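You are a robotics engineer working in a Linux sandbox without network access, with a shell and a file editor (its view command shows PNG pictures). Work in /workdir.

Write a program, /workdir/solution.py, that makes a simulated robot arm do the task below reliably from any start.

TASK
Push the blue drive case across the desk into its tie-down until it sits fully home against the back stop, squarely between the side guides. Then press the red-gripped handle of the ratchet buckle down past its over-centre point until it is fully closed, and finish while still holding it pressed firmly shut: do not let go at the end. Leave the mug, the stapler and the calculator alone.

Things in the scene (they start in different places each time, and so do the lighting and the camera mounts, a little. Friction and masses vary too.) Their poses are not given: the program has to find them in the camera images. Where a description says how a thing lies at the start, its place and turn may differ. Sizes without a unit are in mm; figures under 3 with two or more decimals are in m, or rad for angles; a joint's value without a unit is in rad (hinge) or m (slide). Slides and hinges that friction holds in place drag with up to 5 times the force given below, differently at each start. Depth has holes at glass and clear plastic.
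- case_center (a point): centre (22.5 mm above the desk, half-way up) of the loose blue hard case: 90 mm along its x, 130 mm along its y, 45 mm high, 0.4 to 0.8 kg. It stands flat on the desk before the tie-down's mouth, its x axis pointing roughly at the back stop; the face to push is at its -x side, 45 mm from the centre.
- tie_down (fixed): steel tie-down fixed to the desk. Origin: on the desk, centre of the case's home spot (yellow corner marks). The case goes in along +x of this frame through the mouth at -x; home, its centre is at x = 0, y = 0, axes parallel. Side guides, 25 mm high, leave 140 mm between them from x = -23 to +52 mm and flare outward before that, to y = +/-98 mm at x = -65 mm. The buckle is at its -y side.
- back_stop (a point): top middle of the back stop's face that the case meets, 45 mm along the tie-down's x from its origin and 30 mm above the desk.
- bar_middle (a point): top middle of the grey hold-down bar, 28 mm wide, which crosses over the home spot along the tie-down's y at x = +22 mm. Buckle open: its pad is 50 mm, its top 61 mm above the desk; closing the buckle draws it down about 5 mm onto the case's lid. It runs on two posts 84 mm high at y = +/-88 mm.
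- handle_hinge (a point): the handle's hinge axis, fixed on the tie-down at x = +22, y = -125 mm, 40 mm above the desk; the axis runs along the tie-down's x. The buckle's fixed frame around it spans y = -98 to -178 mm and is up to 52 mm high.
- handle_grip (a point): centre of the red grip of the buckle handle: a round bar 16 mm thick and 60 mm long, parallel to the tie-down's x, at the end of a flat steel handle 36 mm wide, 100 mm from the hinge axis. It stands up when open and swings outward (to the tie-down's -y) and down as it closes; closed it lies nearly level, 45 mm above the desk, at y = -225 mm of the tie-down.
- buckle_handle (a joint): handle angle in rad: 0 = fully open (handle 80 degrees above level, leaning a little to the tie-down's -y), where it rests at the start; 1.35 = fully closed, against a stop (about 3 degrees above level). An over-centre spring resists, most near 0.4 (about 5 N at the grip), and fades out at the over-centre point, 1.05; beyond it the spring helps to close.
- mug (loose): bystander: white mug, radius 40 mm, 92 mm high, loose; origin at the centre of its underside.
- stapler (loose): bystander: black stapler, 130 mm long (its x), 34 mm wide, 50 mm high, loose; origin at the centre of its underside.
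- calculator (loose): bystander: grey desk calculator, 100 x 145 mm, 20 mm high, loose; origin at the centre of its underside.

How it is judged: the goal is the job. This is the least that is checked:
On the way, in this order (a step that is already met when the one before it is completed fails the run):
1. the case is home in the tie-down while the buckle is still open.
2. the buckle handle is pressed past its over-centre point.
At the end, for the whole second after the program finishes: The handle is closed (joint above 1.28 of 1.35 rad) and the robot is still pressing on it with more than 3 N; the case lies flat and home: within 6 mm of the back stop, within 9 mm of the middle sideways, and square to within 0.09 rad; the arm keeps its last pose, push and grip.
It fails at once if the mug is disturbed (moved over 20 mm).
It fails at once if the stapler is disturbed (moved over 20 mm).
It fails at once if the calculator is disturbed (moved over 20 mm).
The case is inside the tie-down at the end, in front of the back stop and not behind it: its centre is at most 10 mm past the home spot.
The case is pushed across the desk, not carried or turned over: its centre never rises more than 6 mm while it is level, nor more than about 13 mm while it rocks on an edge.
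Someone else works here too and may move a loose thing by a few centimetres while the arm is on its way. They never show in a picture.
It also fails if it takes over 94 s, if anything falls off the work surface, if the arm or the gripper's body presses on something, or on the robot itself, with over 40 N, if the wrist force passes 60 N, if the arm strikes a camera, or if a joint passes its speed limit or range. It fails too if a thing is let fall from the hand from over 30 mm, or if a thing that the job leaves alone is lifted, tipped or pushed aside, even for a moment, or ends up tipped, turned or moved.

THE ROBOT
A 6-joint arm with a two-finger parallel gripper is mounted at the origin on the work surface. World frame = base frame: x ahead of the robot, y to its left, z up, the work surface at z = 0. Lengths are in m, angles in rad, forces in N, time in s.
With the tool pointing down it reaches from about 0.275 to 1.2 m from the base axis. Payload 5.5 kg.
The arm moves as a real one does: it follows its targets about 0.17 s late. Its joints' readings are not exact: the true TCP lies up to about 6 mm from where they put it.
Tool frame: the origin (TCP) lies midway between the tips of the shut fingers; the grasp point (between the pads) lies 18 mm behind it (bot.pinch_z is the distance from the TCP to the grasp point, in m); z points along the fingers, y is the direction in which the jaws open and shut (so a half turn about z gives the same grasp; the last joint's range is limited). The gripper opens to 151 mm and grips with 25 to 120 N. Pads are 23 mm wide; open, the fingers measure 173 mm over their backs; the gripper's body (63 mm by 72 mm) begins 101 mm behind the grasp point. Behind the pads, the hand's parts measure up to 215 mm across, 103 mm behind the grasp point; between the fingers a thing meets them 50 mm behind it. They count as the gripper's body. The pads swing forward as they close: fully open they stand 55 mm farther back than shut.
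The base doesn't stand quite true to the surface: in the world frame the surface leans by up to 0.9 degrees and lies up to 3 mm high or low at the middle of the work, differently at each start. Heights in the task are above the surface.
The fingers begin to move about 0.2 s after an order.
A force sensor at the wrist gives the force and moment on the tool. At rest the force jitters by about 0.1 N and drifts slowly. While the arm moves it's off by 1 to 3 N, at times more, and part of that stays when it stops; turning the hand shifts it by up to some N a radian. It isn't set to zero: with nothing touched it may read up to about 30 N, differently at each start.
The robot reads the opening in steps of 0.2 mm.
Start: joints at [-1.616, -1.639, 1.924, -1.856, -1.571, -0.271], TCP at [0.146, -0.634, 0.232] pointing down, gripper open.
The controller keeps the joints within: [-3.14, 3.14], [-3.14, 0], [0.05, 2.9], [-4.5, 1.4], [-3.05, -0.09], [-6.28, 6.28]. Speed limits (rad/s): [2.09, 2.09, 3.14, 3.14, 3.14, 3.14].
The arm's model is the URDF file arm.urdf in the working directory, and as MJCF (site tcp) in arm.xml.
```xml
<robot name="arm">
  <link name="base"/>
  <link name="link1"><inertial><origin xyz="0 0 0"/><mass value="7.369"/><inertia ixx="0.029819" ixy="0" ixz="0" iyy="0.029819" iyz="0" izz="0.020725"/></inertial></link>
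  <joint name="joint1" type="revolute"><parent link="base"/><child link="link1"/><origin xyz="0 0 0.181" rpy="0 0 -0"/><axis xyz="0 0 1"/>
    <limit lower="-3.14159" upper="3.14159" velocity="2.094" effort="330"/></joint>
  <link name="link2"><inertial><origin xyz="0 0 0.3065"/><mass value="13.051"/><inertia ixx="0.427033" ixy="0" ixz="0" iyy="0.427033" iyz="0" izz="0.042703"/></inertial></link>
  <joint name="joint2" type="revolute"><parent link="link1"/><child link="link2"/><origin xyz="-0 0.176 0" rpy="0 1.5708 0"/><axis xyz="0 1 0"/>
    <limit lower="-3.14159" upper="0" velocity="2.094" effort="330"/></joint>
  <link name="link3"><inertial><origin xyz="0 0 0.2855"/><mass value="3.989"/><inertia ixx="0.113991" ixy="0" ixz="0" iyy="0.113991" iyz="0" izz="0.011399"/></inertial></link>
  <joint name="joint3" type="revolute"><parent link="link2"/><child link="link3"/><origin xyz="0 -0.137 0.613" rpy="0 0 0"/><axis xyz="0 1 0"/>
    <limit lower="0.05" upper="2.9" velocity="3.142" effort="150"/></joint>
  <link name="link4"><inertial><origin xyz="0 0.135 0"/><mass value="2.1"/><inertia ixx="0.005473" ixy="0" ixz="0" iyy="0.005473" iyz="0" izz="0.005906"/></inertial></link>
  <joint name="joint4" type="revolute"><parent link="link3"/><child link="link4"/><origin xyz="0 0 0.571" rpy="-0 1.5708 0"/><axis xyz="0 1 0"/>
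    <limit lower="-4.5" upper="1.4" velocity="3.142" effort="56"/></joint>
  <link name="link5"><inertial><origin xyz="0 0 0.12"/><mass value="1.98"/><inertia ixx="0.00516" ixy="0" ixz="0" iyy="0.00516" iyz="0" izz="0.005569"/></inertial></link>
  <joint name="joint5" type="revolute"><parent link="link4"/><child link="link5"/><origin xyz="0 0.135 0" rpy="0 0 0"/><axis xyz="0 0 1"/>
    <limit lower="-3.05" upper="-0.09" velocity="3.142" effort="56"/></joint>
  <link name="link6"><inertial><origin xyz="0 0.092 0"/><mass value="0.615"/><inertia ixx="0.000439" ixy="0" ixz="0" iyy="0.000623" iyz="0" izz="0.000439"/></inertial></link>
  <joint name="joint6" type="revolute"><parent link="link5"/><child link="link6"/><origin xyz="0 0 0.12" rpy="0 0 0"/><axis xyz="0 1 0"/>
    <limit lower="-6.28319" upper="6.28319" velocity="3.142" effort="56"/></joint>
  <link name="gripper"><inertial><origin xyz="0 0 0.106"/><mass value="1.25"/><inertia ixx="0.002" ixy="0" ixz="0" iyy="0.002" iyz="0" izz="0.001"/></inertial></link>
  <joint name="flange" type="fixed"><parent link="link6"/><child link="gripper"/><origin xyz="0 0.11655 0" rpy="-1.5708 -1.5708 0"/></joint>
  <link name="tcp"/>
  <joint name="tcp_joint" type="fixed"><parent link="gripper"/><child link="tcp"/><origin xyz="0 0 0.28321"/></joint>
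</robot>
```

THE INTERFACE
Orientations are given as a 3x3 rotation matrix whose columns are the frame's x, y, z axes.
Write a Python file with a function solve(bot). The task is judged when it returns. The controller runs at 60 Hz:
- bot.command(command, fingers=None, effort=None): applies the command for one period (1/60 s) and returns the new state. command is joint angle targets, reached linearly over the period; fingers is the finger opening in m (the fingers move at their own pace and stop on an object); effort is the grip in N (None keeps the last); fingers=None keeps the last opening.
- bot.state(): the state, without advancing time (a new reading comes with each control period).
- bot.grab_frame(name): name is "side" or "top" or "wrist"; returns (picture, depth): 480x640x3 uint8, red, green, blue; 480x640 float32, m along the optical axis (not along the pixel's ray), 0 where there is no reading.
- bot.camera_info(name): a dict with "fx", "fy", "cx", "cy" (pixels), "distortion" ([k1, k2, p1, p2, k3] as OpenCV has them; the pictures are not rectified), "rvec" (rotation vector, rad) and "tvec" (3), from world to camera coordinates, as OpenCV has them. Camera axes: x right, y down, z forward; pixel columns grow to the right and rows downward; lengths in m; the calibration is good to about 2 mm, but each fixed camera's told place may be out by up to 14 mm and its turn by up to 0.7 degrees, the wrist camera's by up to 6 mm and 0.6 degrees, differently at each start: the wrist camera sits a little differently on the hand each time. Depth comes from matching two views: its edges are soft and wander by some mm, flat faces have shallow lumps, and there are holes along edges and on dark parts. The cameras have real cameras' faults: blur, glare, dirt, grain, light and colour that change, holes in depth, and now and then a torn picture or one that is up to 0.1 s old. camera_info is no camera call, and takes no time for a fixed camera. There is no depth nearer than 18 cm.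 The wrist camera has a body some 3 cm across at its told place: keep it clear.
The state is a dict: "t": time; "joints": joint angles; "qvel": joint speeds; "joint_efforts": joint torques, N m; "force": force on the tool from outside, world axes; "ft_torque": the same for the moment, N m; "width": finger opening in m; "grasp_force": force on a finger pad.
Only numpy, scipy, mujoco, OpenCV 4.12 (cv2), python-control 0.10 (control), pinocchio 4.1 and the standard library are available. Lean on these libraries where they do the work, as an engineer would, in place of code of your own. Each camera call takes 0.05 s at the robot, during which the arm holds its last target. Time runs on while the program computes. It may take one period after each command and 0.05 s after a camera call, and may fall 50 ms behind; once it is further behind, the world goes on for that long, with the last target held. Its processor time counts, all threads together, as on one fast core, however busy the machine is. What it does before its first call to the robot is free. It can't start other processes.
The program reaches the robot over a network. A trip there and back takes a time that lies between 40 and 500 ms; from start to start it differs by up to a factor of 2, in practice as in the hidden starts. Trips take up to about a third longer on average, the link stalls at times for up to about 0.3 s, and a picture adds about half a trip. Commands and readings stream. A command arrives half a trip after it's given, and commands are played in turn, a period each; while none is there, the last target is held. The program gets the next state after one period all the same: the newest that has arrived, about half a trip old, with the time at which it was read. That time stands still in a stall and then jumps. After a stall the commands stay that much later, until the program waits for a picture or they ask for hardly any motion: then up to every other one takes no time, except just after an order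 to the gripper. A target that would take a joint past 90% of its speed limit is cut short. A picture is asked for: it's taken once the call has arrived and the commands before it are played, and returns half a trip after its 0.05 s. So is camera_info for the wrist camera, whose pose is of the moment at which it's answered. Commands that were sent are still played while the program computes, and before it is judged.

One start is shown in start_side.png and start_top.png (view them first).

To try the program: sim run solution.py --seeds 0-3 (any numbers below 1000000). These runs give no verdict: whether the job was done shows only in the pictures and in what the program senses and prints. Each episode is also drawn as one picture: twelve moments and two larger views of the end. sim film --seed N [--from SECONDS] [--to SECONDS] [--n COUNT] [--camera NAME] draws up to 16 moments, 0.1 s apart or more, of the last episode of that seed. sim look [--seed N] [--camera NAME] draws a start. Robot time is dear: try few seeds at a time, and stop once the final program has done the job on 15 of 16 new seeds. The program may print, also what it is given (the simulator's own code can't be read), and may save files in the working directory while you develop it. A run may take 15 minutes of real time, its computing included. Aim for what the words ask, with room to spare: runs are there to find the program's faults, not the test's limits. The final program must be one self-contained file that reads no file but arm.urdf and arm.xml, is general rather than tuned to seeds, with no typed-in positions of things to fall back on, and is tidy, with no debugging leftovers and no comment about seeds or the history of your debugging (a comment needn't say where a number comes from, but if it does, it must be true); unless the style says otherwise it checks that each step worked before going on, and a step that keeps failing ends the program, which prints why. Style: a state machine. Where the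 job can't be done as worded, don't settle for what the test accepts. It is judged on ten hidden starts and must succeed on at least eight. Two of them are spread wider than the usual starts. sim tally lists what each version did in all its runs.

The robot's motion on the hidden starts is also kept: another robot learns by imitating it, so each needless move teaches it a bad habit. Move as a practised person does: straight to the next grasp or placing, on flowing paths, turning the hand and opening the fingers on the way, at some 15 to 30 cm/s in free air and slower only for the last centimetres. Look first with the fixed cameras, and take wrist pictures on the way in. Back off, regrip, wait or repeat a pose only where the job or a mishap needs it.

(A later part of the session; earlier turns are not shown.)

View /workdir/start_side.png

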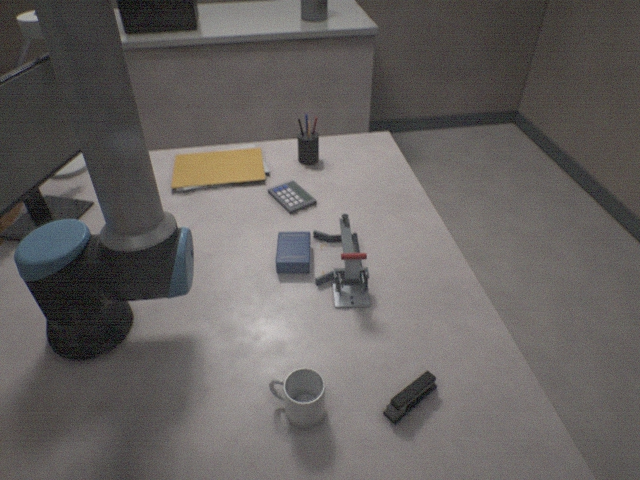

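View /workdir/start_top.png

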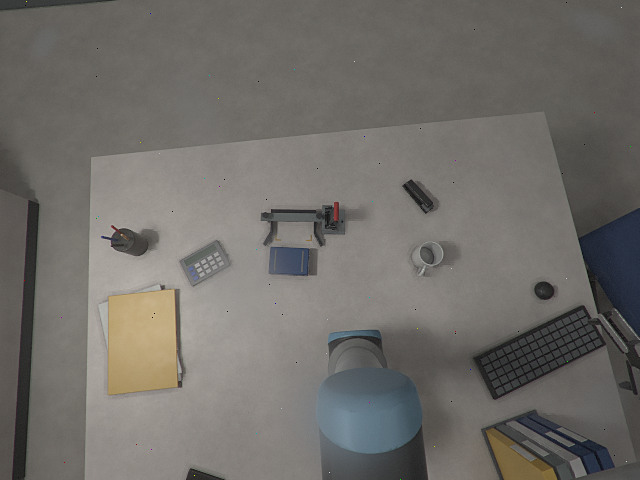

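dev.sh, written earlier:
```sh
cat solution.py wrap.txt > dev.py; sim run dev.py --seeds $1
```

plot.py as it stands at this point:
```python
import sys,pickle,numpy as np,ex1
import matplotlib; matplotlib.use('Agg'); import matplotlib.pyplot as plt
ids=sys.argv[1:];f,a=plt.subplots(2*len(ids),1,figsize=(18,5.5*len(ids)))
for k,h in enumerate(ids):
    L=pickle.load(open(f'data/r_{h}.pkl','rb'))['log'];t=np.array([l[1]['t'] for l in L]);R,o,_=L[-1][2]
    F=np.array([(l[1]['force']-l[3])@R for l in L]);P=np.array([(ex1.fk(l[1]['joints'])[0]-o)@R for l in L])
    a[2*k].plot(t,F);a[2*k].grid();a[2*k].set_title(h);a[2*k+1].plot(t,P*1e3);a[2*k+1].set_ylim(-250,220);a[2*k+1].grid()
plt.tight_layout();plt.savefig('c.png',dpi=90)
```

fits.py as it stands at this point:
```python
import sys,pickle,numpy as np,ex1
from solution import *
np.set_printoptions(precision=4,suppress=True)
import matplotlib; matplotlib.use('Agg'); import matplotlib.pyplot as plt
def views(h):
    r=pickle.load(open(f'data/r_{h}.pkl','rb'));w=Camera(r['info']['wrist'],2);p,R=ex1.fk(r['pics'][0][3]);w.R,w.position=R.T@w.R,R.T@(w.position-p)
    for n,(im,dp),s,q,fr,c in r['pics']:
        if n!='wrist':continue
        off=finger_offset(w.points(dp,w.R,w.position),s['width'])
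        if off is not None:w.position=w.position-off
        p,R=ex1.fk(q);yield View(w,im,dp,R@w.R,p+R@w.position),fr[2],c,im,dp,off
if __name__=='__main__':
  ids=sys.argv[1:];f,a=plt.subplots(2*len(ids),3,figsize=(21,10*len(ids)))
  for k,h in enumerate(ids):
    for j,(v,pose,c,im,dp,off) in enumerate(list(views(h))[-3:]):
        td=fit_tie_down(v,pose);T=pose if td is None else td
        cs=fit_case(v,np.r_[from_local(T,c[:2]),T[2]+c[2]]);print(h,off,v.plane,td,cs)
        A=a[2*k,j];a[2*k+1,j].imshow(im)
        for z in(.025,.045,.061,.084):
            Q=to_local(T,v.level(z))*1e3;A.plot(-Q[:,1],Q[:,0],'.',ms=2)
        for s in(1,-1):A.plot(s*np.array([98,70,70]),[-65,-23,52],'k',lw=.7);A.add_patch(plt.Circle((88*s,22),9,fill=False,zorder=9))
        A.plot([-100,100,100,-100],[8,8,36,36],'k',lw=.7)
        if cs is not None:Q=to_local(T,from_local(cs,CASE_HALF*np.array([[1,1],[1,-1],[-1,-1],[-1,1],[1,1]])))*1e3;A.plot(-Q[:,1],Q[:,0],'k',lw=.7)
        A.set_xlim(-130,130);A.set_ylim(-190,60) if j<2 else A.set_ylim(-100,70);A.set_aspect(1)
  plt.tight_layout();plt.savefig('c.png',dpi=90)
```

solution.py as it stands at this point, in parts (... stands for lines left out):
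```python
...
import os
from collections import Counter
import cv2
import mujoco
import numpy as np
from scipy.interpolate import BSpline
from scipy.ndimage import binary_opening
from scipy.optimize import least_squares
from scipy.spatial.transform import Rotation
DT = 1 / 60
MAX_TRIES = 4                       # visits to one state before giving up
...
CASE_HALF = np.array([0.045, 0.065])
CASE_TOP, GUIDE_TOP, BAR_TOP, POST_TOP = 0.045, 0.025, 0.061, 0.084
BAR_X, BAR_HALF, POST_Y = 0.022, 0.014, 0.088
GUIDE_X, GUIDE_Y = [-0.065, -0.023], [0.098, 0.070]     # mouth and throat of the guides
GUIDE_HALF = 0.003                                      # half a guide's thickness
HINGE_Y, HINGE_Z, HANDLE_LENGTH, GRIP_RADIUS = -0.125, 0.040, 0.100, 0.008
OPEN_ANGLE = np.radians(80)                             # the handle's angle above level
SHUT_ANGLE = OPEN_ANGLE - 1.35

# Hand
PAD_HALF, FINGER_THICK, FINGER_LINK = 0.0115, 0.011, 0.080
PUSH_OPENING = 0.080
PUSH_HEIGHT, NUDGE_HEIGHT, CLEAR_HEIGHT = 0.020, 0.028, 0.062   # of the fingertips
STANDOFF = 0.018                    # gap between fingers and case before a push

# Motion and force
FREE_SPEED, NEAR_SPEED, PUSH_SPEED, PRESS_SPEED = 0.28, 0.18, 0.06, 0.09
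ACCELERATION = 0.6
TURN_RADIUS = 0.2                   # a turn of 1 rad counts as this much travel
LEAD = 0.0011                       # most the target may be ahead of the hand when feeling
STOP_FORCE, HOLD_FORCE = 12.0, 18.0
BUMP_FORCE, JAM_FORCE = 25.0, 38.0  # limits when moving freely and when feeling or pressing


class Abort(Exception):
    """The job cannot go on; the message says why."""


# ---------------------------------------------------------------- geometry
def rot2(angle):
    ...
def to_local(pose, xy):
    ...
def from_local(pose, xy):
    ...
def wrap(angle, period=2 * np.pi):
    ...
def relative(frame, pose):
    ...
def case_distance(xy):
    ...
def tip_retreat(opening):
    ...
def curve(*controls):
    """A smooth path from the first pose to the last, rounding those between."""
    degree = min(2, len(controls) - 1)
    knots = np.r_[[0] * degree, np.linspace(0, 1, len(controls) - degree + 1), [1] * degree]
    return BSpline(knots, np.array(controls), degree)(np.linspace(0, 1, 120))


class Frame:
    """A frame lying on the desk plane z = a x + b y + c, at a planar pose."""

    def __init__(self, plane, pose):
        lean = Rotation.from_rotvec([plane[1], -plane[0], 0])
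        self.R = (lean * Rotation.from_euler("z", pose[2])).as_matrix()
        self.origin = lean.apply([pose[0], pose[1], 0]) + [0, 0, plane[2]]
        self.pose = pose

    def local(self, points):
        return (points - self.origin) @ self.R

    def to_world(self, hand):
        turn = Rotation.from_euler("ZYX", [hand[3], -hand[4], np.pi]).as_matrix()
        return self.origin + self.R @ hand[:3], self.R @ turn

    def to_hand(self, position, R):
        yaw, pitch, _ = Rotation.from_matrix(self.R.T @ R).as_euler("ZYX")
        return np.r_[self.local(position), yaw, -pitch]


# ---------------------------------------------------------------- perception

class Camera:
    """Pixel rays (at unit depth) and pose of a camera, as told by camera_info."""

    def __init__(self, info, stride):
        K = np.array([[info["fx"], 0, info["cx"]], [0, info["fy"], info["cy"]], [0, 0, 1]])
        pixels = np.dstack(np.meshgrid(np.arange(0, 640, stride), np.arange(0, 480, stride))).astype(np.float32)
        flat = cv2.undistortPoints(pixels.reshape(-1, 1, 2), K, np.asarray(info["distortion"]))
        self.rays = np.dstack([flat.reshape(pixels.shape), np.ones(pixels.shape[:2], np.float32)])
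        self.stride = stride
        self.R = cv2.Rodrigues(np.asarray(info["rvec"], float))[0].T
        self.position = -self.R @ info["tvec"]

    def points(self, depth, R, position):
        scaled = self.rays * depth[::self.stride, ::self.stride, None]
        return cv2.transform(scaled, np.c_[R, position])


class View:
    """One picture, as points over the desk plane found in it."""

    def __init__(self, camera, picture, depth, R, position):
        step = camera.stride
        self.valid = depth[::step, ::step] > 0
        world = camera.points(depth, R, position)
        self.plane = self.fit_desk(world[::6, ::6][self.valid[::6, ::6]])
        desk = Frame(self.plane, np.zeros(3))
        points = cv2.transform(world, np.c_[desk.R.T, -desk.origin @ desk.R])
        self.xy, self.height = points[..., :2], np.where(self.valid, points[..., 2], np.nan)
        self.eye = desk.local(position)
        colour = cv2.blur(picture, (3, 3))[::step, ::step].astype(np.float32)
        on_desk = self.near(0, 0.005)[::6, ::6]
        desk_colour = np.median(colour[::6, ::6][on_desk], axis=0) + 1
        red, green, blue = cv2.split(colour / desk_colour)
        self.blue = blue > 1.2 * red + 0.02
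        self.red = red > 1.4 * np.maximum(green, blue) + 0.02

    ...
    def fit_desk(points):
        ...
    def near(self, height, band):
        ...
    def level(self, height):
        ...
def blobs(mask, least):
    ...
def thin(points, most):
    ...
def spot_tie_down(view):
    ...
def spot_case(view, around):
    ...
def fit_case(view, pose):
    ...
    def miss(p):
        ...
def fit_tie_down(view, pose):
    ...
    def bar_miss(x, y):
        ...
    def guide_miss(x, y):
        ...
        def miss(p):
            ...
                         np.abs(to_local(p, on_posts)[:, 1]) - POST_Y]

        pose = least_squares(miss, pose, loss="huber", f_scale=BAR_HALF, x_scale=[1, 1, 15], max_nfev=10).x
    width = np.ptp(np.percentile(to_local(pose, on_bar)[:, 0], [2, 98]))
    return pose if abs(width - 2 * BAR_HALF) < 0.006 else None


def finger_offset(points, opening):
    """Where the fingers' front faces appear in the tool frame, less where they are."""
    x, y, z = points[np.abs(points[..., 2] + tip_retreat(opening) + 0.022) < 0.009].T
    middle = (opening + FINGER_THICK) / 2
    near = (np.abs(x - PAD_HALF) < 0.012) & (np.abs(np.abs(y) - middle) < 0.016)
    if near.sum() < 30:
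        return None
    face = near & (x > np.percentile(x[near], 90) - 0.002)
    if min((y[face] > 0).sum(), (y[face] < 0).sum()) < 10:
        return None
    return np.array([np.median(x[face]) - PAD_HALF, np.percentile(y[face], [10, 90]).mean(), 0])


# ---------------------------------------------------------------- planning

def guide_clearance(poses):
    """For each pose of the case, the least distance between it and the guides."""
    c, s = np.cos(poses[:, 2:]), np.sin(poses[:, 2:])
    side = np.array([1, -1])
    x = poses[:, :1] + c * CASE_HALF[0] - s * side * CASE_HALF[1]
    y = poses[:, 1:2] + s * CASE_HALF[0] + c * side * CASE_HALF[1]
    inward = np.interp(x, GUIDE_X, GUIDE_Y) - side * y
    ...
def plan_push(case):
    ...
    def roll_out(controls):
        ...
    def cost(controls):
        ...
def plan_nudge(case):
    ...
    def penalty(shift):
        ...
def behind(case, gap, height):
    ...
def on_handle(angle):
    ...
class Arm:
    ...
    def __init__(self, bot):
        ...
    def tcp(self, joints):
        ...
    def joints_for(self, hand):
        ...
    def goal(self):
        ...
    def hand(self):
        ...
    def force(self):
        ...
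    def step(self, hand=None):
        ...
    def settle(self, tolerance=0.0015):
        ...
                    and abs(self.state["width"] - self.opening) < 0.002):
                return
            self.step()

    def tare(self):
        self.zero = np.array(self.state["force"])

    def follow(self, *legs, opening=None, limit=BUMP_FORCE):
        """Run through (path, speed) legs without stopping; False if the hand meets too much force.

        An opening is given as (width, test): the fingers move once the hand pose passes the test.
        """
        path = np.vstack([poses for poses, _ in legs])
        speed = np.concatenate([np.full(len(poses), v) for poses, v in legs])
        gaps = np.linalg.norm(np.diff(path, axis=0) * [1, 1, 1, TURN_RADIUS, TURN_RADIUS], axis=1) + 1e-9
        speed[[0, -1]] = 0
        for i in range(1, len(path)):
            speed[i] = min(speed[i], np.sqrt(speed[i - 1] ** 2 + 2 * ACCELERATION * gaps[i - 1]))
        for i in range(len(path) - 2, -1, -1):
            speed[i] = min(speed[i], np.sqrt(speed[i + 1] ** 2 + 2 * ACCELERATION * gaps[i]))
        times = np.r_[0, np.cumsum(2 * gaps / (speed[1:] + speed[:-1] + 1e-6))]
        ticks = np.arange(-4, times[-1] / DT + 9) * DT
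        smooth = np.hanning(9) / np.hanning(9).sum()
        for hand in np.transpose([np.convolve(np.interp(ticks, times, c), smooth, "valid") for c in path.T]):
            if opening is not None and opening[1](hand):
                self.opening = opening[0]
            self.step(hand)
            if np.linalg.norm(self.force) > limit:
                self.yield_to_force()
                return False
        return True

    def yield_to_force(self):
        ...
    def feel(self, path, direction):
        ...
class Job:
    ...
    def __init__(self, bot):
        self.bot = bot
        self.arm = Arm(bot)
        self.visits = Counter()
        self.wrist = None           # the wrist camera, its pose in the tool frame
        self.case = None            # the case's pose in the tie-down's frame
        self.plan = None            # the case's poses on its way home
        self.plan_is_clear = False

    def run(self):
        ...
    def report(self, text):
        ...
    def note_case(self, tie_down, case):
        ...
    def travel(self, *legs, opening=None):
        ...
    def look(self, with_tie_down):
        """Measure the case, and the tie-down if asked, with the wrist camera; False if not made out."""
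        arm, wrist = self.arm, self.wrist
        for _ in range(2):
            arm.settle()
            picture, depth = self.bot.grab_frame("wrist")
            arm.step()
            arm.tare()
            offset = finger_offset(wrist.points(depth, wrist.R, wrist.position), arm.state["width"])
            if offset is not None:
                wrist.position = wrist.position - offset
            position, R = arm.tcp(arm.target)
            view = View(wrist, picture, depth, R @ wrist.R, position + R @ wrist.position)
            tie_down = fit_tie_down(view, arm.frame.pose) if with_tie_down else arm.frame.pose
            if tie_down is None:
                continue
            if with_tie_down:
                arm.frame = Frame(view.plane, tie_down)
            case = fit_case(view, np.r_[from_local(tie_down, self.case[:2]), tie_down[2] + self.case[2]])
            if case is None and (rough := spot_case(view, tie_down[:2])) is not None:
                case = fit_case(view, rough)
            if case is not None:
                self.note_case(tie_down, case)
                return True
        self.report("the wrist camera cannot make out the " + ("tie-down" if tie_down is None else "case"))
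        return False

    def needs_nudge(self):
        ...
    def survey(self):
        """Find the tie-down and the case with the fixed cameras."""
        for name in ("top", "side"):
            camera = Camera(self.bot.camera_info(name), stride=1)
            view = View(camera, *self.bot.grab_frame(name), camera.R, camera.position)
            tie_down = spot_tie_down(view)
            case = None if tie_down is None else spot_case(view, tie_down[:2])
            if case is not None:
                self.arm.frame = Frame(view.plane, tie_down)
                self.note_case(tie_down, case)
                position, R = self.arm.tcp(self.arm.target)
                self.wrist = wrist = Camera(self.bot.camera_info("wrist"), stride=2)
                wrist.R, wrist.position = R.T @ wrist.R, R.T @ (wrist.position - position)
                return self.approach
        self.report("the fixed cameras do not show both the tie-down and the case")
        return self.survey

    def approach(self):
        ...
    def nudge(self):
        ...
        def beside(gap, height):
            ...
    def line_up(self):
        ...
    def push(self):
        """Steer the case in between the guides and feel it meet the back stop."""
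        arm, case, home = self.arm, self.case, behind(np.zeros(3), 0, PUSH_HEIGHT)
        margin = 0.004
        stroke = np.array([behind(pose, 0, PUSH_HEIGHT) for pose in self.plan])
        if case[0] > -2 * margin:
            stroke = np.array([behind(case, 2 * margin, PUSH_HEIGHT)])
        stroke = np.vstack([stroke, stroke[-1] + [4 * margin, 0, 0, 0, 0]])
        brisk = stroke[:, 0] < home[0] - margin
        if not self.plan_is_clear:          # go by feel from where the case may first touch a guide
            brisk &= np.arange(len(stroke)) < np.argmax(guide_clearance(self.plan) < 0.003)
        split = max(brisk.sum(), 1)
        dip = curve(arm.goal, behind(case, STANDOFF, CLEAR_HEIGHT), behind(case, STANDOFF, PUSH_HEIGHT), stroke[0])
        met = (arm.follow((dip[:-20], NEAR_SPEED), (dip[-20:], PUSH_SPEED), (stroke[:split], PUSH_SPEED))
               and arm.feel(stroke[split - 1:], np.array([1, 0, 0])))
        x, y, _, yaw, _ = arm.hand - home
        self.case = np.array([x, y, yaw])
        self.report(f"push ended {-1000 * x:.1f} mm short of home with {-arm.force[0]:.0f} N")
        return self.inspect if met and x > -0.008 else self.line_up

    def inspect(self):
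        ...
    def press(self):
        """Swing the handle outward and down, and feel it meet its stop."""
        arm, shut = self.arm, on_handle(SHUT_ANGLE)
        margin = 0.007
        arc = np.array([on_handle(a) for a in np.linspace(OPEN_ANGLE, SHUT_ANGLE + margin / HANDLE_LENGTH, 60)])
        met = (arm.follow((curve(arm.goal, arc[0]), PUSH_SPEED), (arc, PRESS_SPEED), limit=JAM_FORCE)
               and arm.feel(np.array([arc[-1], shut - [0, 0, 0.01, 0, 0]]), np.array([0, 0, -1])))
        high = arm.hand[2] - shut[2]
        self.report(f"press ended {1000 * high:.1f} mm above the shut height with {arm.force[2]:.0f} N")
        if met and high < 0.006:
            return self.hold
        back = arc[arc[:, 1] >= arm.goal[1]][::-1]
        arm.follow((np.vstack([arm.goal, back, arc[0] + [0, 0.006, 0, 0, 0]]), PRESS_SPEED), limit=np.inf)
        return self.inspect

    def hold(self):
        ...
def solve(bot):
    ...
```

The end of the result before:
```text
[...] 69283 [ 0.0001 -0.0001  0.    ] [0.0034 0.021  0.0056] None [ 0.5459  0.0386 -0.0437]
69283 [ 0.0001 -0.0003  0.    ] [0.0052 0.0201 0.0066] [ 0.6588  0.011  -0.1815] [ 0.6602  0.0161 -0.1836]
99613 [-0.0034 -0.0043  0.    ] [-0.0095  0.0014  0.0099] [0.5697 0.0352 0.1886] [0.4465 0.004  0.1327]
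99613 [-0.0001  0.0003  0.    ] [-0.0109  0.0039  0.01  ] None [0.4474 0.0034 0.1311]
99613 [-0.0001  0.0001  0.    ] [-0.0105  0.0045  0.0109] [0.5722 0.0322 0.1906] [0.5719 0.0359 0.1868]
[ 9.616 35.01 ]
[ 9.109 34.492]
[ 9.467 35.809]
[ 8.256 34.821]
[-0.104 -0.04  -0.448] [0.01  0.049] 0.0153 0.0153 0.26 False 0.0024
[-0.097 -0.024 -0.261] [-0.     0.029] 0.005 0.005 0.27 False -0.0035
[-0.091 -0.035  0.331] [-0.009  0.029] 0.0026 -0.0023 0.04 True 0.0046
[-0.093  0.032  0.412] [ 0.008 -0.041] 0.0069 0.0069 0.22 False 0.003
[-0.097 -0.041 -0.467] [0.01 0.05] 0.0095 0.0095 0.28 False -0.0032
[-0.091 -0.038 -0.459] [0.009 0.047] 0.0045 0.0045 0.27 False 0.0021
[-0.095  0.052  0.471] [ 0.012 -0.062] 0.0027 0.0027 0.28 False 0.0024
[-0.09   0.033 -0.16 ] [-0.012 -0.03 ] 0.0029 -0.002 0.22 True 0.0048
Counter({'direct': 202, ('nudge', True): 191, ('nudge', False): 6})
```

```bash
cd /workdir; cat > ov.py <<'E'
import sys
from solution import *
from fits import views
rows=[]
for h in sys.argv[1:]:
  row=[]
  for v,pose,c,im,dp,off in views(h):
    td=fit_tie_down(v,pose)
    if td is None: continue
    cs=fit_case(v,np.r_[from_local(td,c[:2]),td[2]+c[2]])
    big=cv2.resize(np.clip(im*(170/np.median(im)),0,255).astype(np.uint8)[...,::-1],None,fx=2.5,fy=2.5,interpolation=cv2.INTER_CUBIC)
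    k=v.valid&(v.height<.15);P=np.c_[v.xy[k],v.height[k]][::37].astype(float);uv=(np.argwhere(k)[::37,::-1]*2).astype(float)
    K=np.array([[462.7,0,318.3],[0,462.66,241.79],[0,0,1]]);D=np.array([0.009,-0.05679,0.00047,-0.00112,0.03785]);_,r,t=cv2.solvePnP(P,uv,K,D,flags=cv2.SOLVEPNP_SQPNP)
    def draw(p,xy,z,col):
        u=cv2.projectPoints(np.c_[from_local(p,np.array(xy)/1e3),np.full(len(xy),z/1e3)],r,t,K,D)[0];cv2.polylines(big,[((u+.5)*2.5-.5).round().astype(np.int32)],False,col,1)
    for s in(1,-1):
        for z in(0,25):draw(td,[[-65,98*s],[-23,70*s],[52,70*s]],z,(0,0,255))
        a=np.linspace(0,6.3,20);draw(td,np.c_[22+9*np.cos(a),88*s+9*np.sin(a)],84,(0,0,255))
        draw(td,[[22+14*s,-90],[22+14*s,100]],61,(0,0,255))
    draw(td,[[0,65],[-45,65],[-45,-65],[0,-65]],0,(255,0,255))
    draw(cs,[[45,65],[45,-65],[-45,-65],[-45,65],[45,65]],45,(0,255,0))
    row.append(big[0:800,400:1350] if not row else big[200:1000,0:950])
  rows.append(np.hstack([row[0],row[-1]]))
cv2.imwrite('a.png',np.vstack(rows))
E
python ov.py 69283 99613
```

View /workdir/a.png

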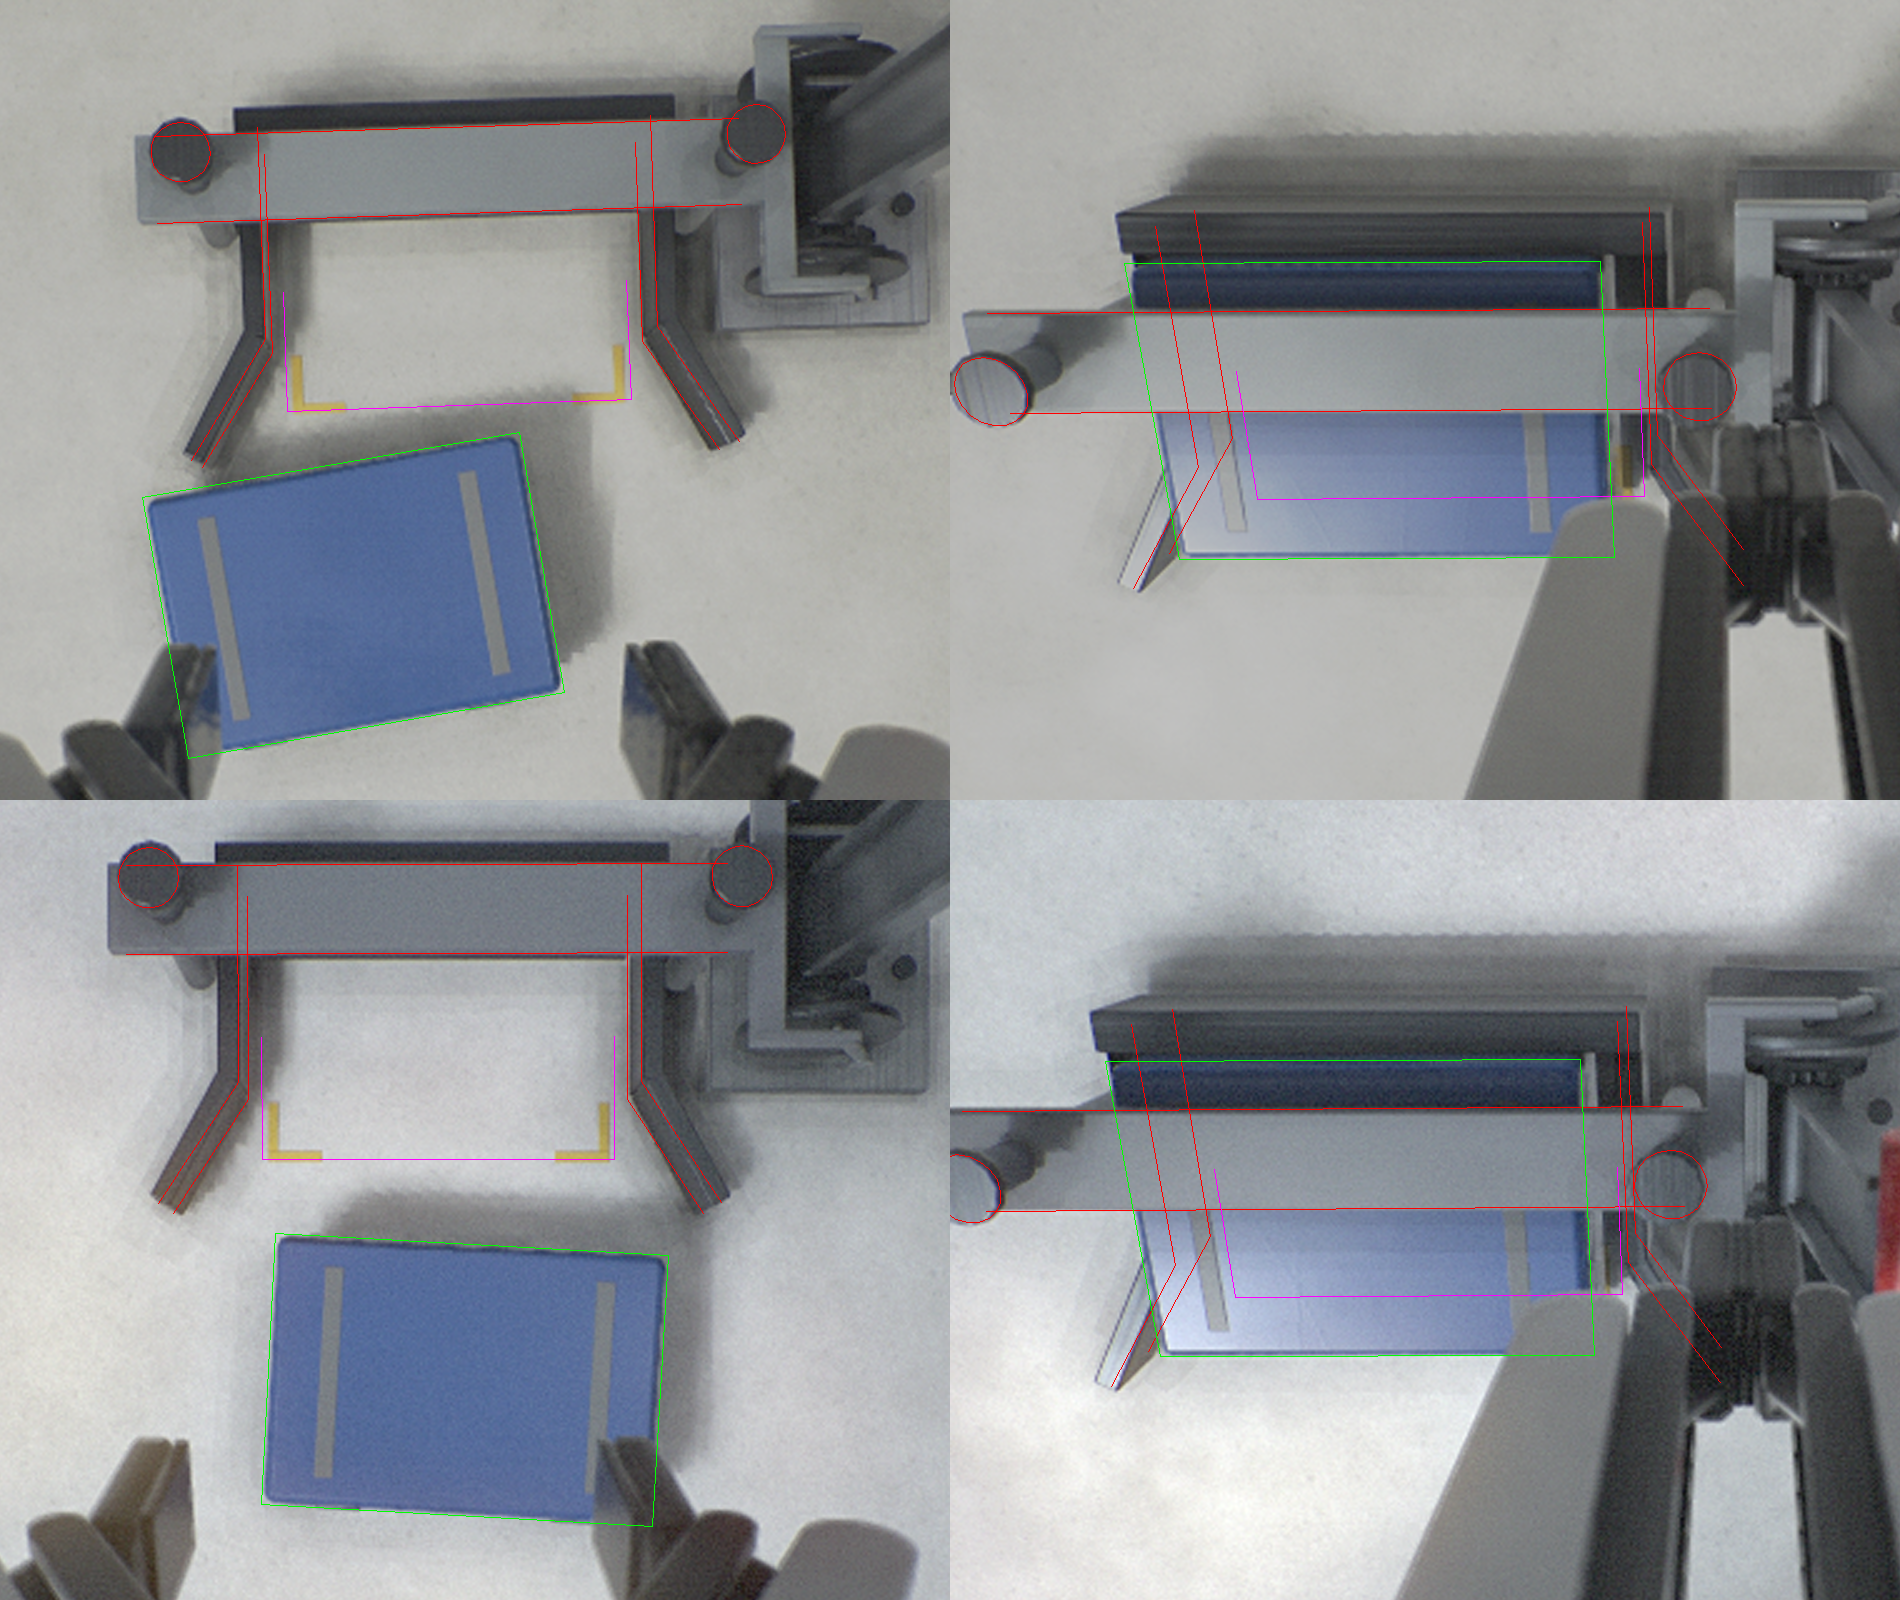

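```bash
cd /workdir; sh dev.sh 2-7
```

```text
seed 2: ran (13.41 s, 0.05 s of it while the program computed)
  peaks (forces smoothed over 0.04 s; joint_speed as a share of its limit): {'wrist_N': 24.78, 'joint_speed': 0.48}
  printed:
      0.0 s  case at x -120.3 mm, y 21.9 mm, yaw -0.274 rad
      4.6 s  case at x -120.3 mm, y 23.2 mm, yaw -0.274 rad
      6.6 s  case at x -120.1 mm, y 22.8 mm, yaw -0.271 rad
     11.8 s  push ended -0.8 mm short of home with 13 N
    stopped: the hand bumped into something on its way
    rec 116187 cam [  94.7   -4.5 -222.8]
seed 3: ran (13.18 s, 0.05 s of it while the program computed)
  peaks (forces smoothed over 0.04 s; joint_speed as a share of its limit): {'wrist_N': 24.53, 'joint_speed': 0.25}
  printed:
      0.0 s  case at x -133.5 mm, y -11.4 mm, yaw -0.179 rad
      3.8 s  case at x -131.7 mm, y -5.7 mm, yaw -0.208 rad
      5.7 s  case at x -130.6 mm, y -7.2 mm, yaw -0.210 rad
     11.5 s  push ended -1.6 mm short of home with 12 N
    stopped: the hand bumped into something on its way
    rec 59832 cam [  89.8   -3.4 -222.8]
seed 4: ran (12.42 s, 0.05 s of it while the program computed)
  peaks (forces smoothed over 0.04 s; joint_speed as a share of its limit): {'wrist_N': 25.52, 'joint_speed': 0.36}
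  printed:
      0.0 s  case at x -121.4 mm, y -13.8 mm, yaw -0.184 rad
      4.5 s  case at x -120.6 mm, y -12.1 mm, yaw -0.190 rad
      6.3 s  case at x -121.1 mm, y -12.4 mm, yaw -0.200 rad
     10.8 s  push ended 1.2 mm short of home with 13 N
    stopped: the hand bumped into something on its way
    rec 25878 cam [  89.7   -3.3 -222.8]
seed 5: ran (19.07 s, 0.05 s of it while the program computed)
  peaks (forces smoothed over 0.04 s; joint_speed as a share of its limit): {'wrist_N': 24.49, 'joint_speed': 0.34}
  printed:
      0.0 s  case at x -132.8 mm, y -16.7 mm, yaw -0.250 rad
      4.1 s  case at x -132.8 mm, y -11.6 mm, yaw -0.276 rad
      5.9 s  case at x -133.7 mm, y -12.6 mm, yaw -0.276 rad
     11.5 s  push ended 0.2 mm short of home with 12 N
     13.3 s  case at x 0.2 mm, y 2.0 mm, yaw -0.012 rad
     16.6 s  press ended 3.6 mm above the shut height with 13 N
     17.7 s  holding the handle shut with 21 N
    rec 117680 cam [  85.7   -4.9 -222.8]
seed 6: ran (20.71 s, 0.05 s of it while the program computed)
  peaks (forces smoothed over 0.04 s; joint_speed as a share of its limit): {'wrist_N': 22.74, 'joint_speed': 0.3}
  printed:
      0.0 s  case at x -111.5 mm, y 11.9 mm, yaw -0.089 rad
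      4.3 s  case at x -111.3 mm, y 13.3 mm, yaw -0.100 rad
      6.0 s  case at x -109.0 mm, y 12.3 mm, yaw -0.102 rad
     11.5 s  push ended -2.9 mm short of home with 12 N
     13.4 s  case at x 0.4 mm, y 2.2 mm, yaw -0.005 rad
     18.8 s  press ended -3.8 mm above the shut height with 13 N
     19.3 s  holding the handle shut with 20 N
    rec 38892 cam [  90.1   -4.9 -222.8]
seed 7: ran (23.42 s)
  peaks (forces smoothed over 0.04 s; joint_speed as a share of its limit): {'wrist_N': 26.57, 'joint_speed': 0.47}
  printed:
      0.0 s  case at x -130.2 mm, y 33.0 mm, yaw 0.206 rad
      4.7 s  case at x -127.2 mm, y 37.9 mm, yaw 0.193 rad
      9.1 s  case at x -127.8 mm, y -1.9 mm, yaw 0.200 rad
     14.7 s  push ended -2.4 mm short of home with 12 N
     16.5 s  case at x 0.0 mm, y 1.9 mm, yaw 0.007 rad
     20.8 s  press ended -1.0 mm above the shut height with 12 N
     22.0 s  holding the handle shut with 21 N
    rec 11392 cam [  90.6   -1.9 -222.8]
seed 2 drawn, picture: /workdir/pics/film_15_2.png
seed 3 drawn, picture: /workdir/pics/film_15_3.png
seed 4 drawn, picture: /workdir/pics/film_15_4.png
seed 5 drawn, picture: /workdir/pics/film_15_5.png
seed 6 drawn, picture: /workdir/pics/film_15_6.png
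seed 7 drawn, picture: /workdir/pics/film_15_7.png
6 run
```

```bash
cd /workdir; cat > t3.py <<'E'
import pickle,ex1
from solution import *
import matplotlib; matplotlib.use('Agg'); import matplotlib.pyplot as plt
np.set_printoptions(precision=1,suppress=True)
runs={69283:-1.1,99613:-.2,117680:3.6,38892:-3.8,11392:-1.0}
f,a=plt.subplots(3,5,figsize=(22,14))
for k,(h,hi) in enumerate(runs.items()):
    r=pickle.load(open(f'data/r_{h}.pkl','rb'));w=Camera(r['info']['wrist'],1);p,R=ex1.fk(r['pics'][0][3]);w.R,w.position=R.T@w.R,R.T@(w.position-p)
    out=[]
    for j,(n,(im,dp),s,q,fr,c) in enumerate(r['pics'][-3:]):
        P=w.points(dp,w.R,w.position);off=finger_offset(P,s['width']);T=(P[dp>0]-off)*1e3;T[:,2]+=tip_retreat(s['width'])*1e3
        yy=abs(T[:,1])-s['width']*500;m=(yy>-2)&(yy<12)&(abs(T[:,0])<16)&(T[:,2]<25)
        a[j,k].scatter(T[m,0],T[m,2],c=yy[m],s=3);a[j,k].grid();a[j,k].set_ylim(-60,25);a[j,k].set_title(f'{h} {hi}')
        out.append(np.percentile(T[m&(abs(T[:,0]-11.5)<1.5),2],99.5))
        if j==2: out.append(np.median(T[(abs(T[:,1])<2)&(abs(T[:,0])<7)&(abs(T[:,2]+36)<12),2]))
    print(h,hi,np.array(out)-hi)
plt.tight_layout();plt.savefig('c.png',dpi=85)
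E
python t3.py
```

View /workdir/c.png

```text
69283 -1.1 [ -3.2  -2.9  -1.9 -37.1]
99613 -0.2 [ -2.   -2.5  -2.5 -35.7]
117680 3.6 [ -2.6  -2.   -2.7 -36.5]
38892 -3.8 [ -3.1  -2.5  -2.1 -36.7]
11392 -1.0 [ -2.5  -0.8  -1.7 -36. ]
```

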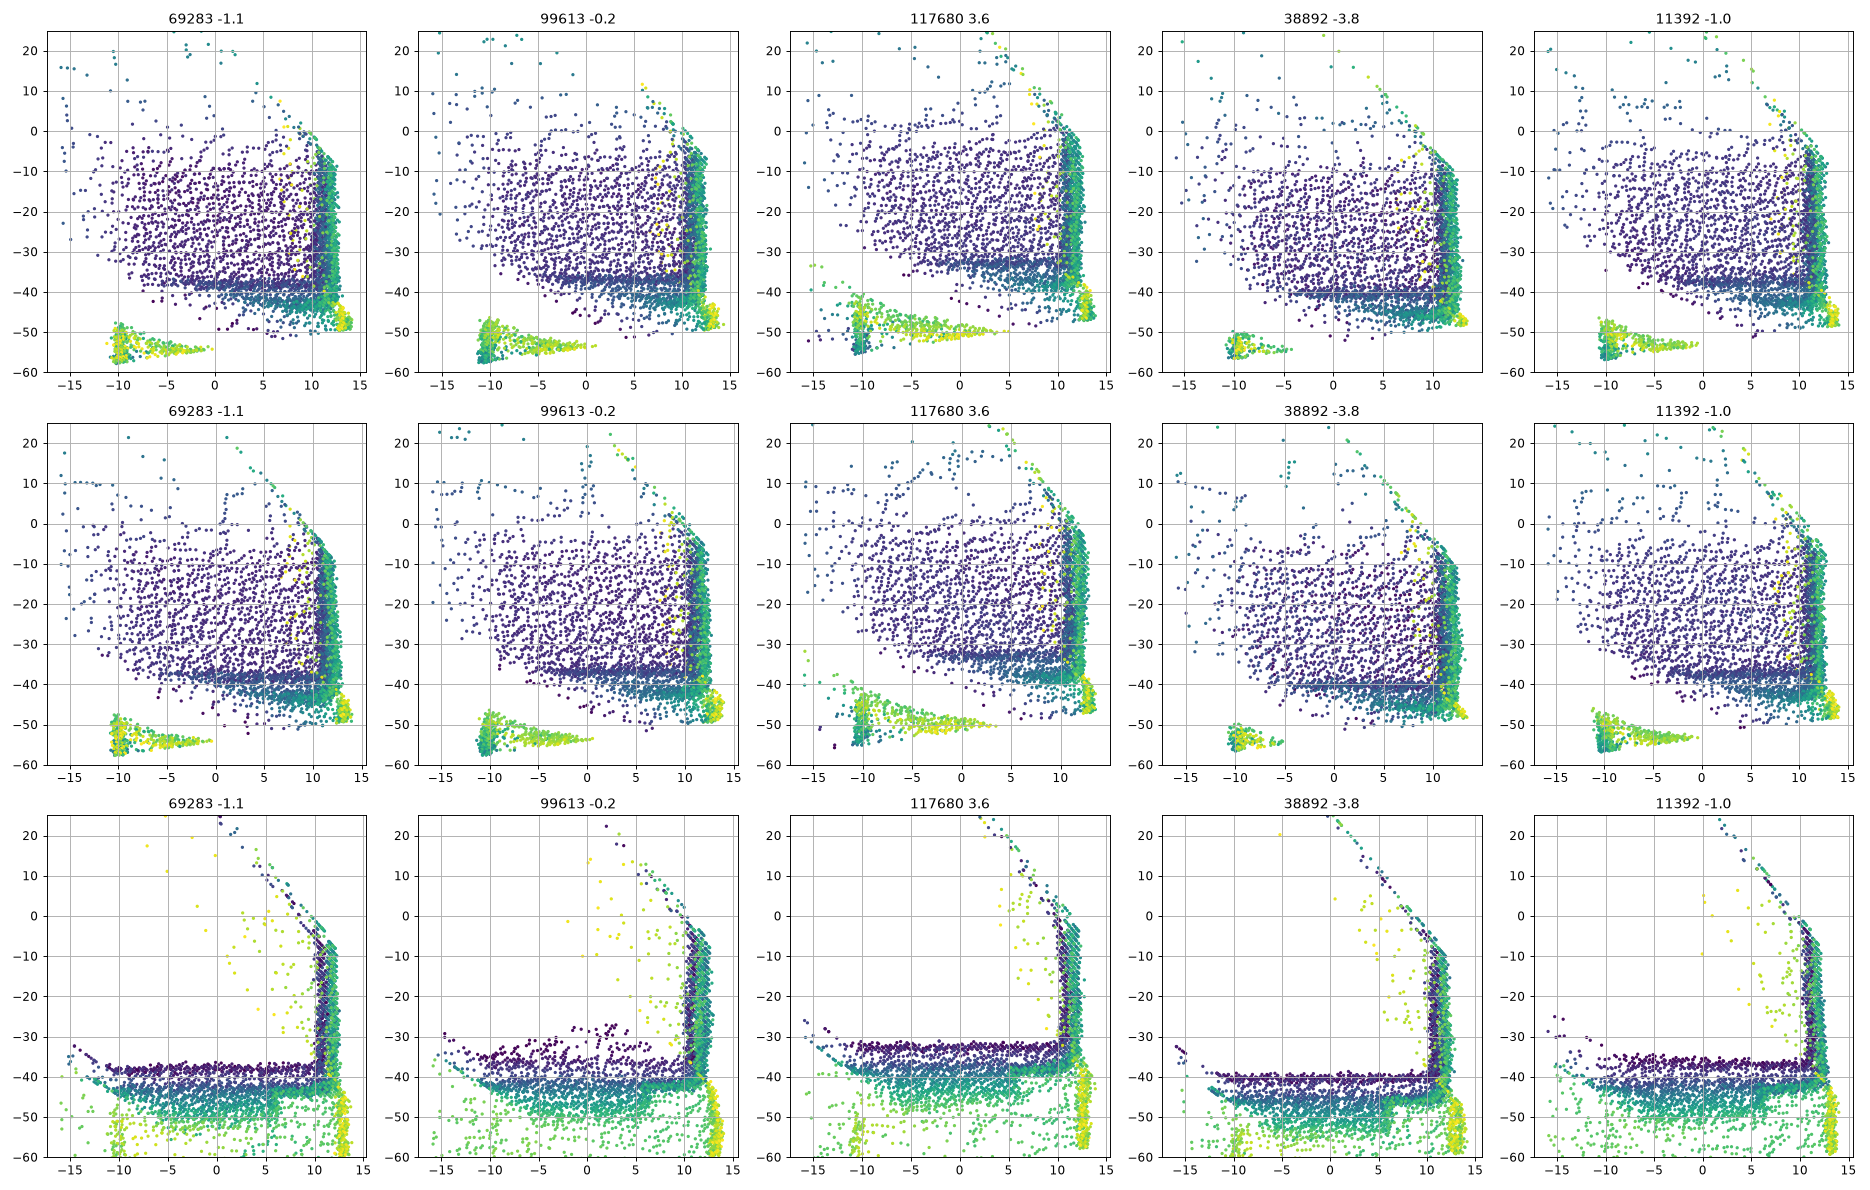

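```bash
cd /workdir; python - <<'E'
s=open('solution.py').read()
def between(a,b,new):
    global s
    i=s.index(a); j=s.index(b,i); s=s[:i]+new+s[j:]
def rep(a,b):
    global s
    assert s.count(a)==1,a; s=s.replace(a,b)
between("def finger_offset","\n\n# ---------------------------------------------------------------- planning",'''def finger_offset(points, opening):
    """Where the fingertips appear in the tool frame, less where they are; None if they do not show."""
    x, y, z = points.reshape(-1, 3).T - np.array([[PAD_HALF], [0], [-tip_retreat(opening)]])
    near = (np.abs(x) < 0.012) & (np.abs(np.abs(y) - (opening + FINGER_THICK) / 2) < 0.016)
    shank = near & (np.abs(z + 0.022) < 0.009)
    if shank.sum() < 30:
        return None
    face = shank & (x > np.percentile(x[shank], 90) - 0.002)
    if min((y[face] > 0).sum(), (y[face] < 0).sum()) < 10:
        return None
    dx, dy = np.median(x[face]), np.percentile(y[face], [10, 90]).mean()
    length = z[near & (np.abs(x - dx) < 0.0015) & (np.abs(z + 0.01) < 0.022)]
    offset = np.array([dx, dy, np.percentile(length, 97) + TIP_FADE])
    return offset if np.abs(offset).max() < 0.009 else None
''')
rep("PUSH_OPENING = 0.080\n","TIP_FADE = 0.004                    # the last of a fingertip is lost in the depth's soft edge\nPUSH_OPENING = 0.080\n")
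rep("BUMP_FORCE, JAM_FORCE = 25.0, 38.0  # limits when moving freely and when feeling or pressing\n","JAM_FORCE = 36.0                    # any move is dropped at this force\n")
rep("limit=BUMP_FORCE","limit=JAM_FORCE")
rep("(arc, PRESS_SPEED), limit=JAM_FORCE)","(arc, PRESS_SPEED))")
rep("        self.plan_is_clear = False\n","        self.plan_is_clear = False\n        self.margin = 0.010         # how far before a hard stop the hand starts to feel for it\n")
rep("                wrist.position = wrist.position - offset\n","                wrist.position, self.margin = wrist.position - offset, 0.004\n")
rep("        margin = 0.004\n","        margin = self.margin\n")
rep("        margin = 0.007\n","")
rep("        arc = np.array([on_handle(a) for a in np.linspace(OPEN_ANGLE, SHUT_ANGLE + margin / HANDLE_LENGTH, 60)])","        angles = np.linspace(OPEN_ANGLE, SHUT_ANGLE + self.margin / HANDLE_LENGTH, 60)\n        arc = np.array([on_handle(angle) for angle in angles])")
rep("met and high < 0.006","met and high < min(self.margin, 0.006)")
open('solution.py','w').write(s)
E
cat > t4.py <<'E'
import pickle,ex1
from solution import *
np.set_printoptions(precision=1,suppress=True)
runs={69283:-1.1,99613:-.2,117680:3.6,38892:-3.8,11392:-1.0}
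for k,(h,hi) in enumerate(runs.items()):
    r=pickle.load(open(f'data/r_{h}.pkl','rb'));w=Camera(r['info']['wrist'],2);p,R=ex1.fk(r['pics'][0][3]);w.R,w.position=R.T@w.R,R.T@(w.position-p);p0=w.position;out=[]
    for j,(n,(im,dp),s,q,fr,c) in enumerate(r['pics'][-3:]):
        w.position=w.position-finger_offset(w.points(dp,w.R,w.position),s['width']);out.append((p0-w.position)*1e3-[0,0,hi])
    print(*out)
E
python t4.py
```

```text
[-4.2  1.4 -2.8] [-4.2  1.3 -1.9] [-4.1  1.1  0.7]
[-3.4 -4.3 -2.2] [-3.4 -4.2 -1.1] [-3.6 -3.9 -1.3]
[ 2.9  1.5 -1.8] [ 2.9  1.6 -1.2] [ 3.4  1.3 -3.2]
[-1.3  0.9 -2.7] [-1.3  1.  -0.9] [-1.1  1.3 -1.3]
[-1.8 -1.6 -0.1] [-1.6 -1.6 -0. ] [-1.4 -1.8 -0.1]
```

```bash
cd /workdir; python - <<'E'
s=open('solution.py').read()
def between(a,b,new):
    global s
    i=s.index(a); j=s.index(b,i); s=s[:i]+new+s[j:]
def rep(a,b):
    global s
    assert s.count(a)==1,a; s=s.replace(a,b)
rep("def __init__(self, info, stride)","def __init__(self, info)")
rep("np.arange(0, 640, stride), np.arange(0, 480, stride)","np.arange(640), np.arange(480)")
rep("        self.stride = stride\n","")
between("        scaled = self.rays","\n\nclass View","        return cv2.transform(self.rays * depth[..., None], np.c_[R, position])\n")
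rep("depth, R, position):\n        step = camera.stride\n","depth, R, position, step=1):\n")
rep("world = camera.points(depth, R, position)\n","world = camera.points(depth, R, position)[::step, ::step]\n")
rep("One picture, as points over","One picture, every step-th pixel, as points over")
rep("(name), stride=1)","(name))"); rep('("wrist"), stride=2)','("wrist"))')
rep("position + R @ wrist.position)","position + R @ wrist.position, step=2)")
rep("points.reshape(-1, 3).T - np","points[np.abs(points[..., 0]) < 0.025].T - np")
rep("np.percentile(length, 97)","np.percentile(length, 99)"); rep("TIP_FADE = 0.004","TIP_FADE = 0.003")
open('solution.py','w').write(s)
E
sed -i "s/\['wrist'\],2)/['wrist'])/; s/p+R@w.position)/p+R@w.position,2)/" t4.py fits.py; python t4.py
```

```text
[-4.3  1.4 -0.2] [-4.2  1.4 -0. ] [-4.1  1.1  1. ]
[-3.4 -4.4  0.6] [-3.4 -4.2 -0.1] [-3.6 -4.2 -0. ]
[ 2.8  1.5 -0.1] [2.9 1.4 0.8] [3.2 1.3 0.7]
[-1.3  1.  -0.1] [-1.3  0.9  0.4] [-1.1  1.2  0.6]
[-1.8 -1.6  0.3] [-1.7 -1.5  1. ] [-1.6 -1.6  0.9]
```

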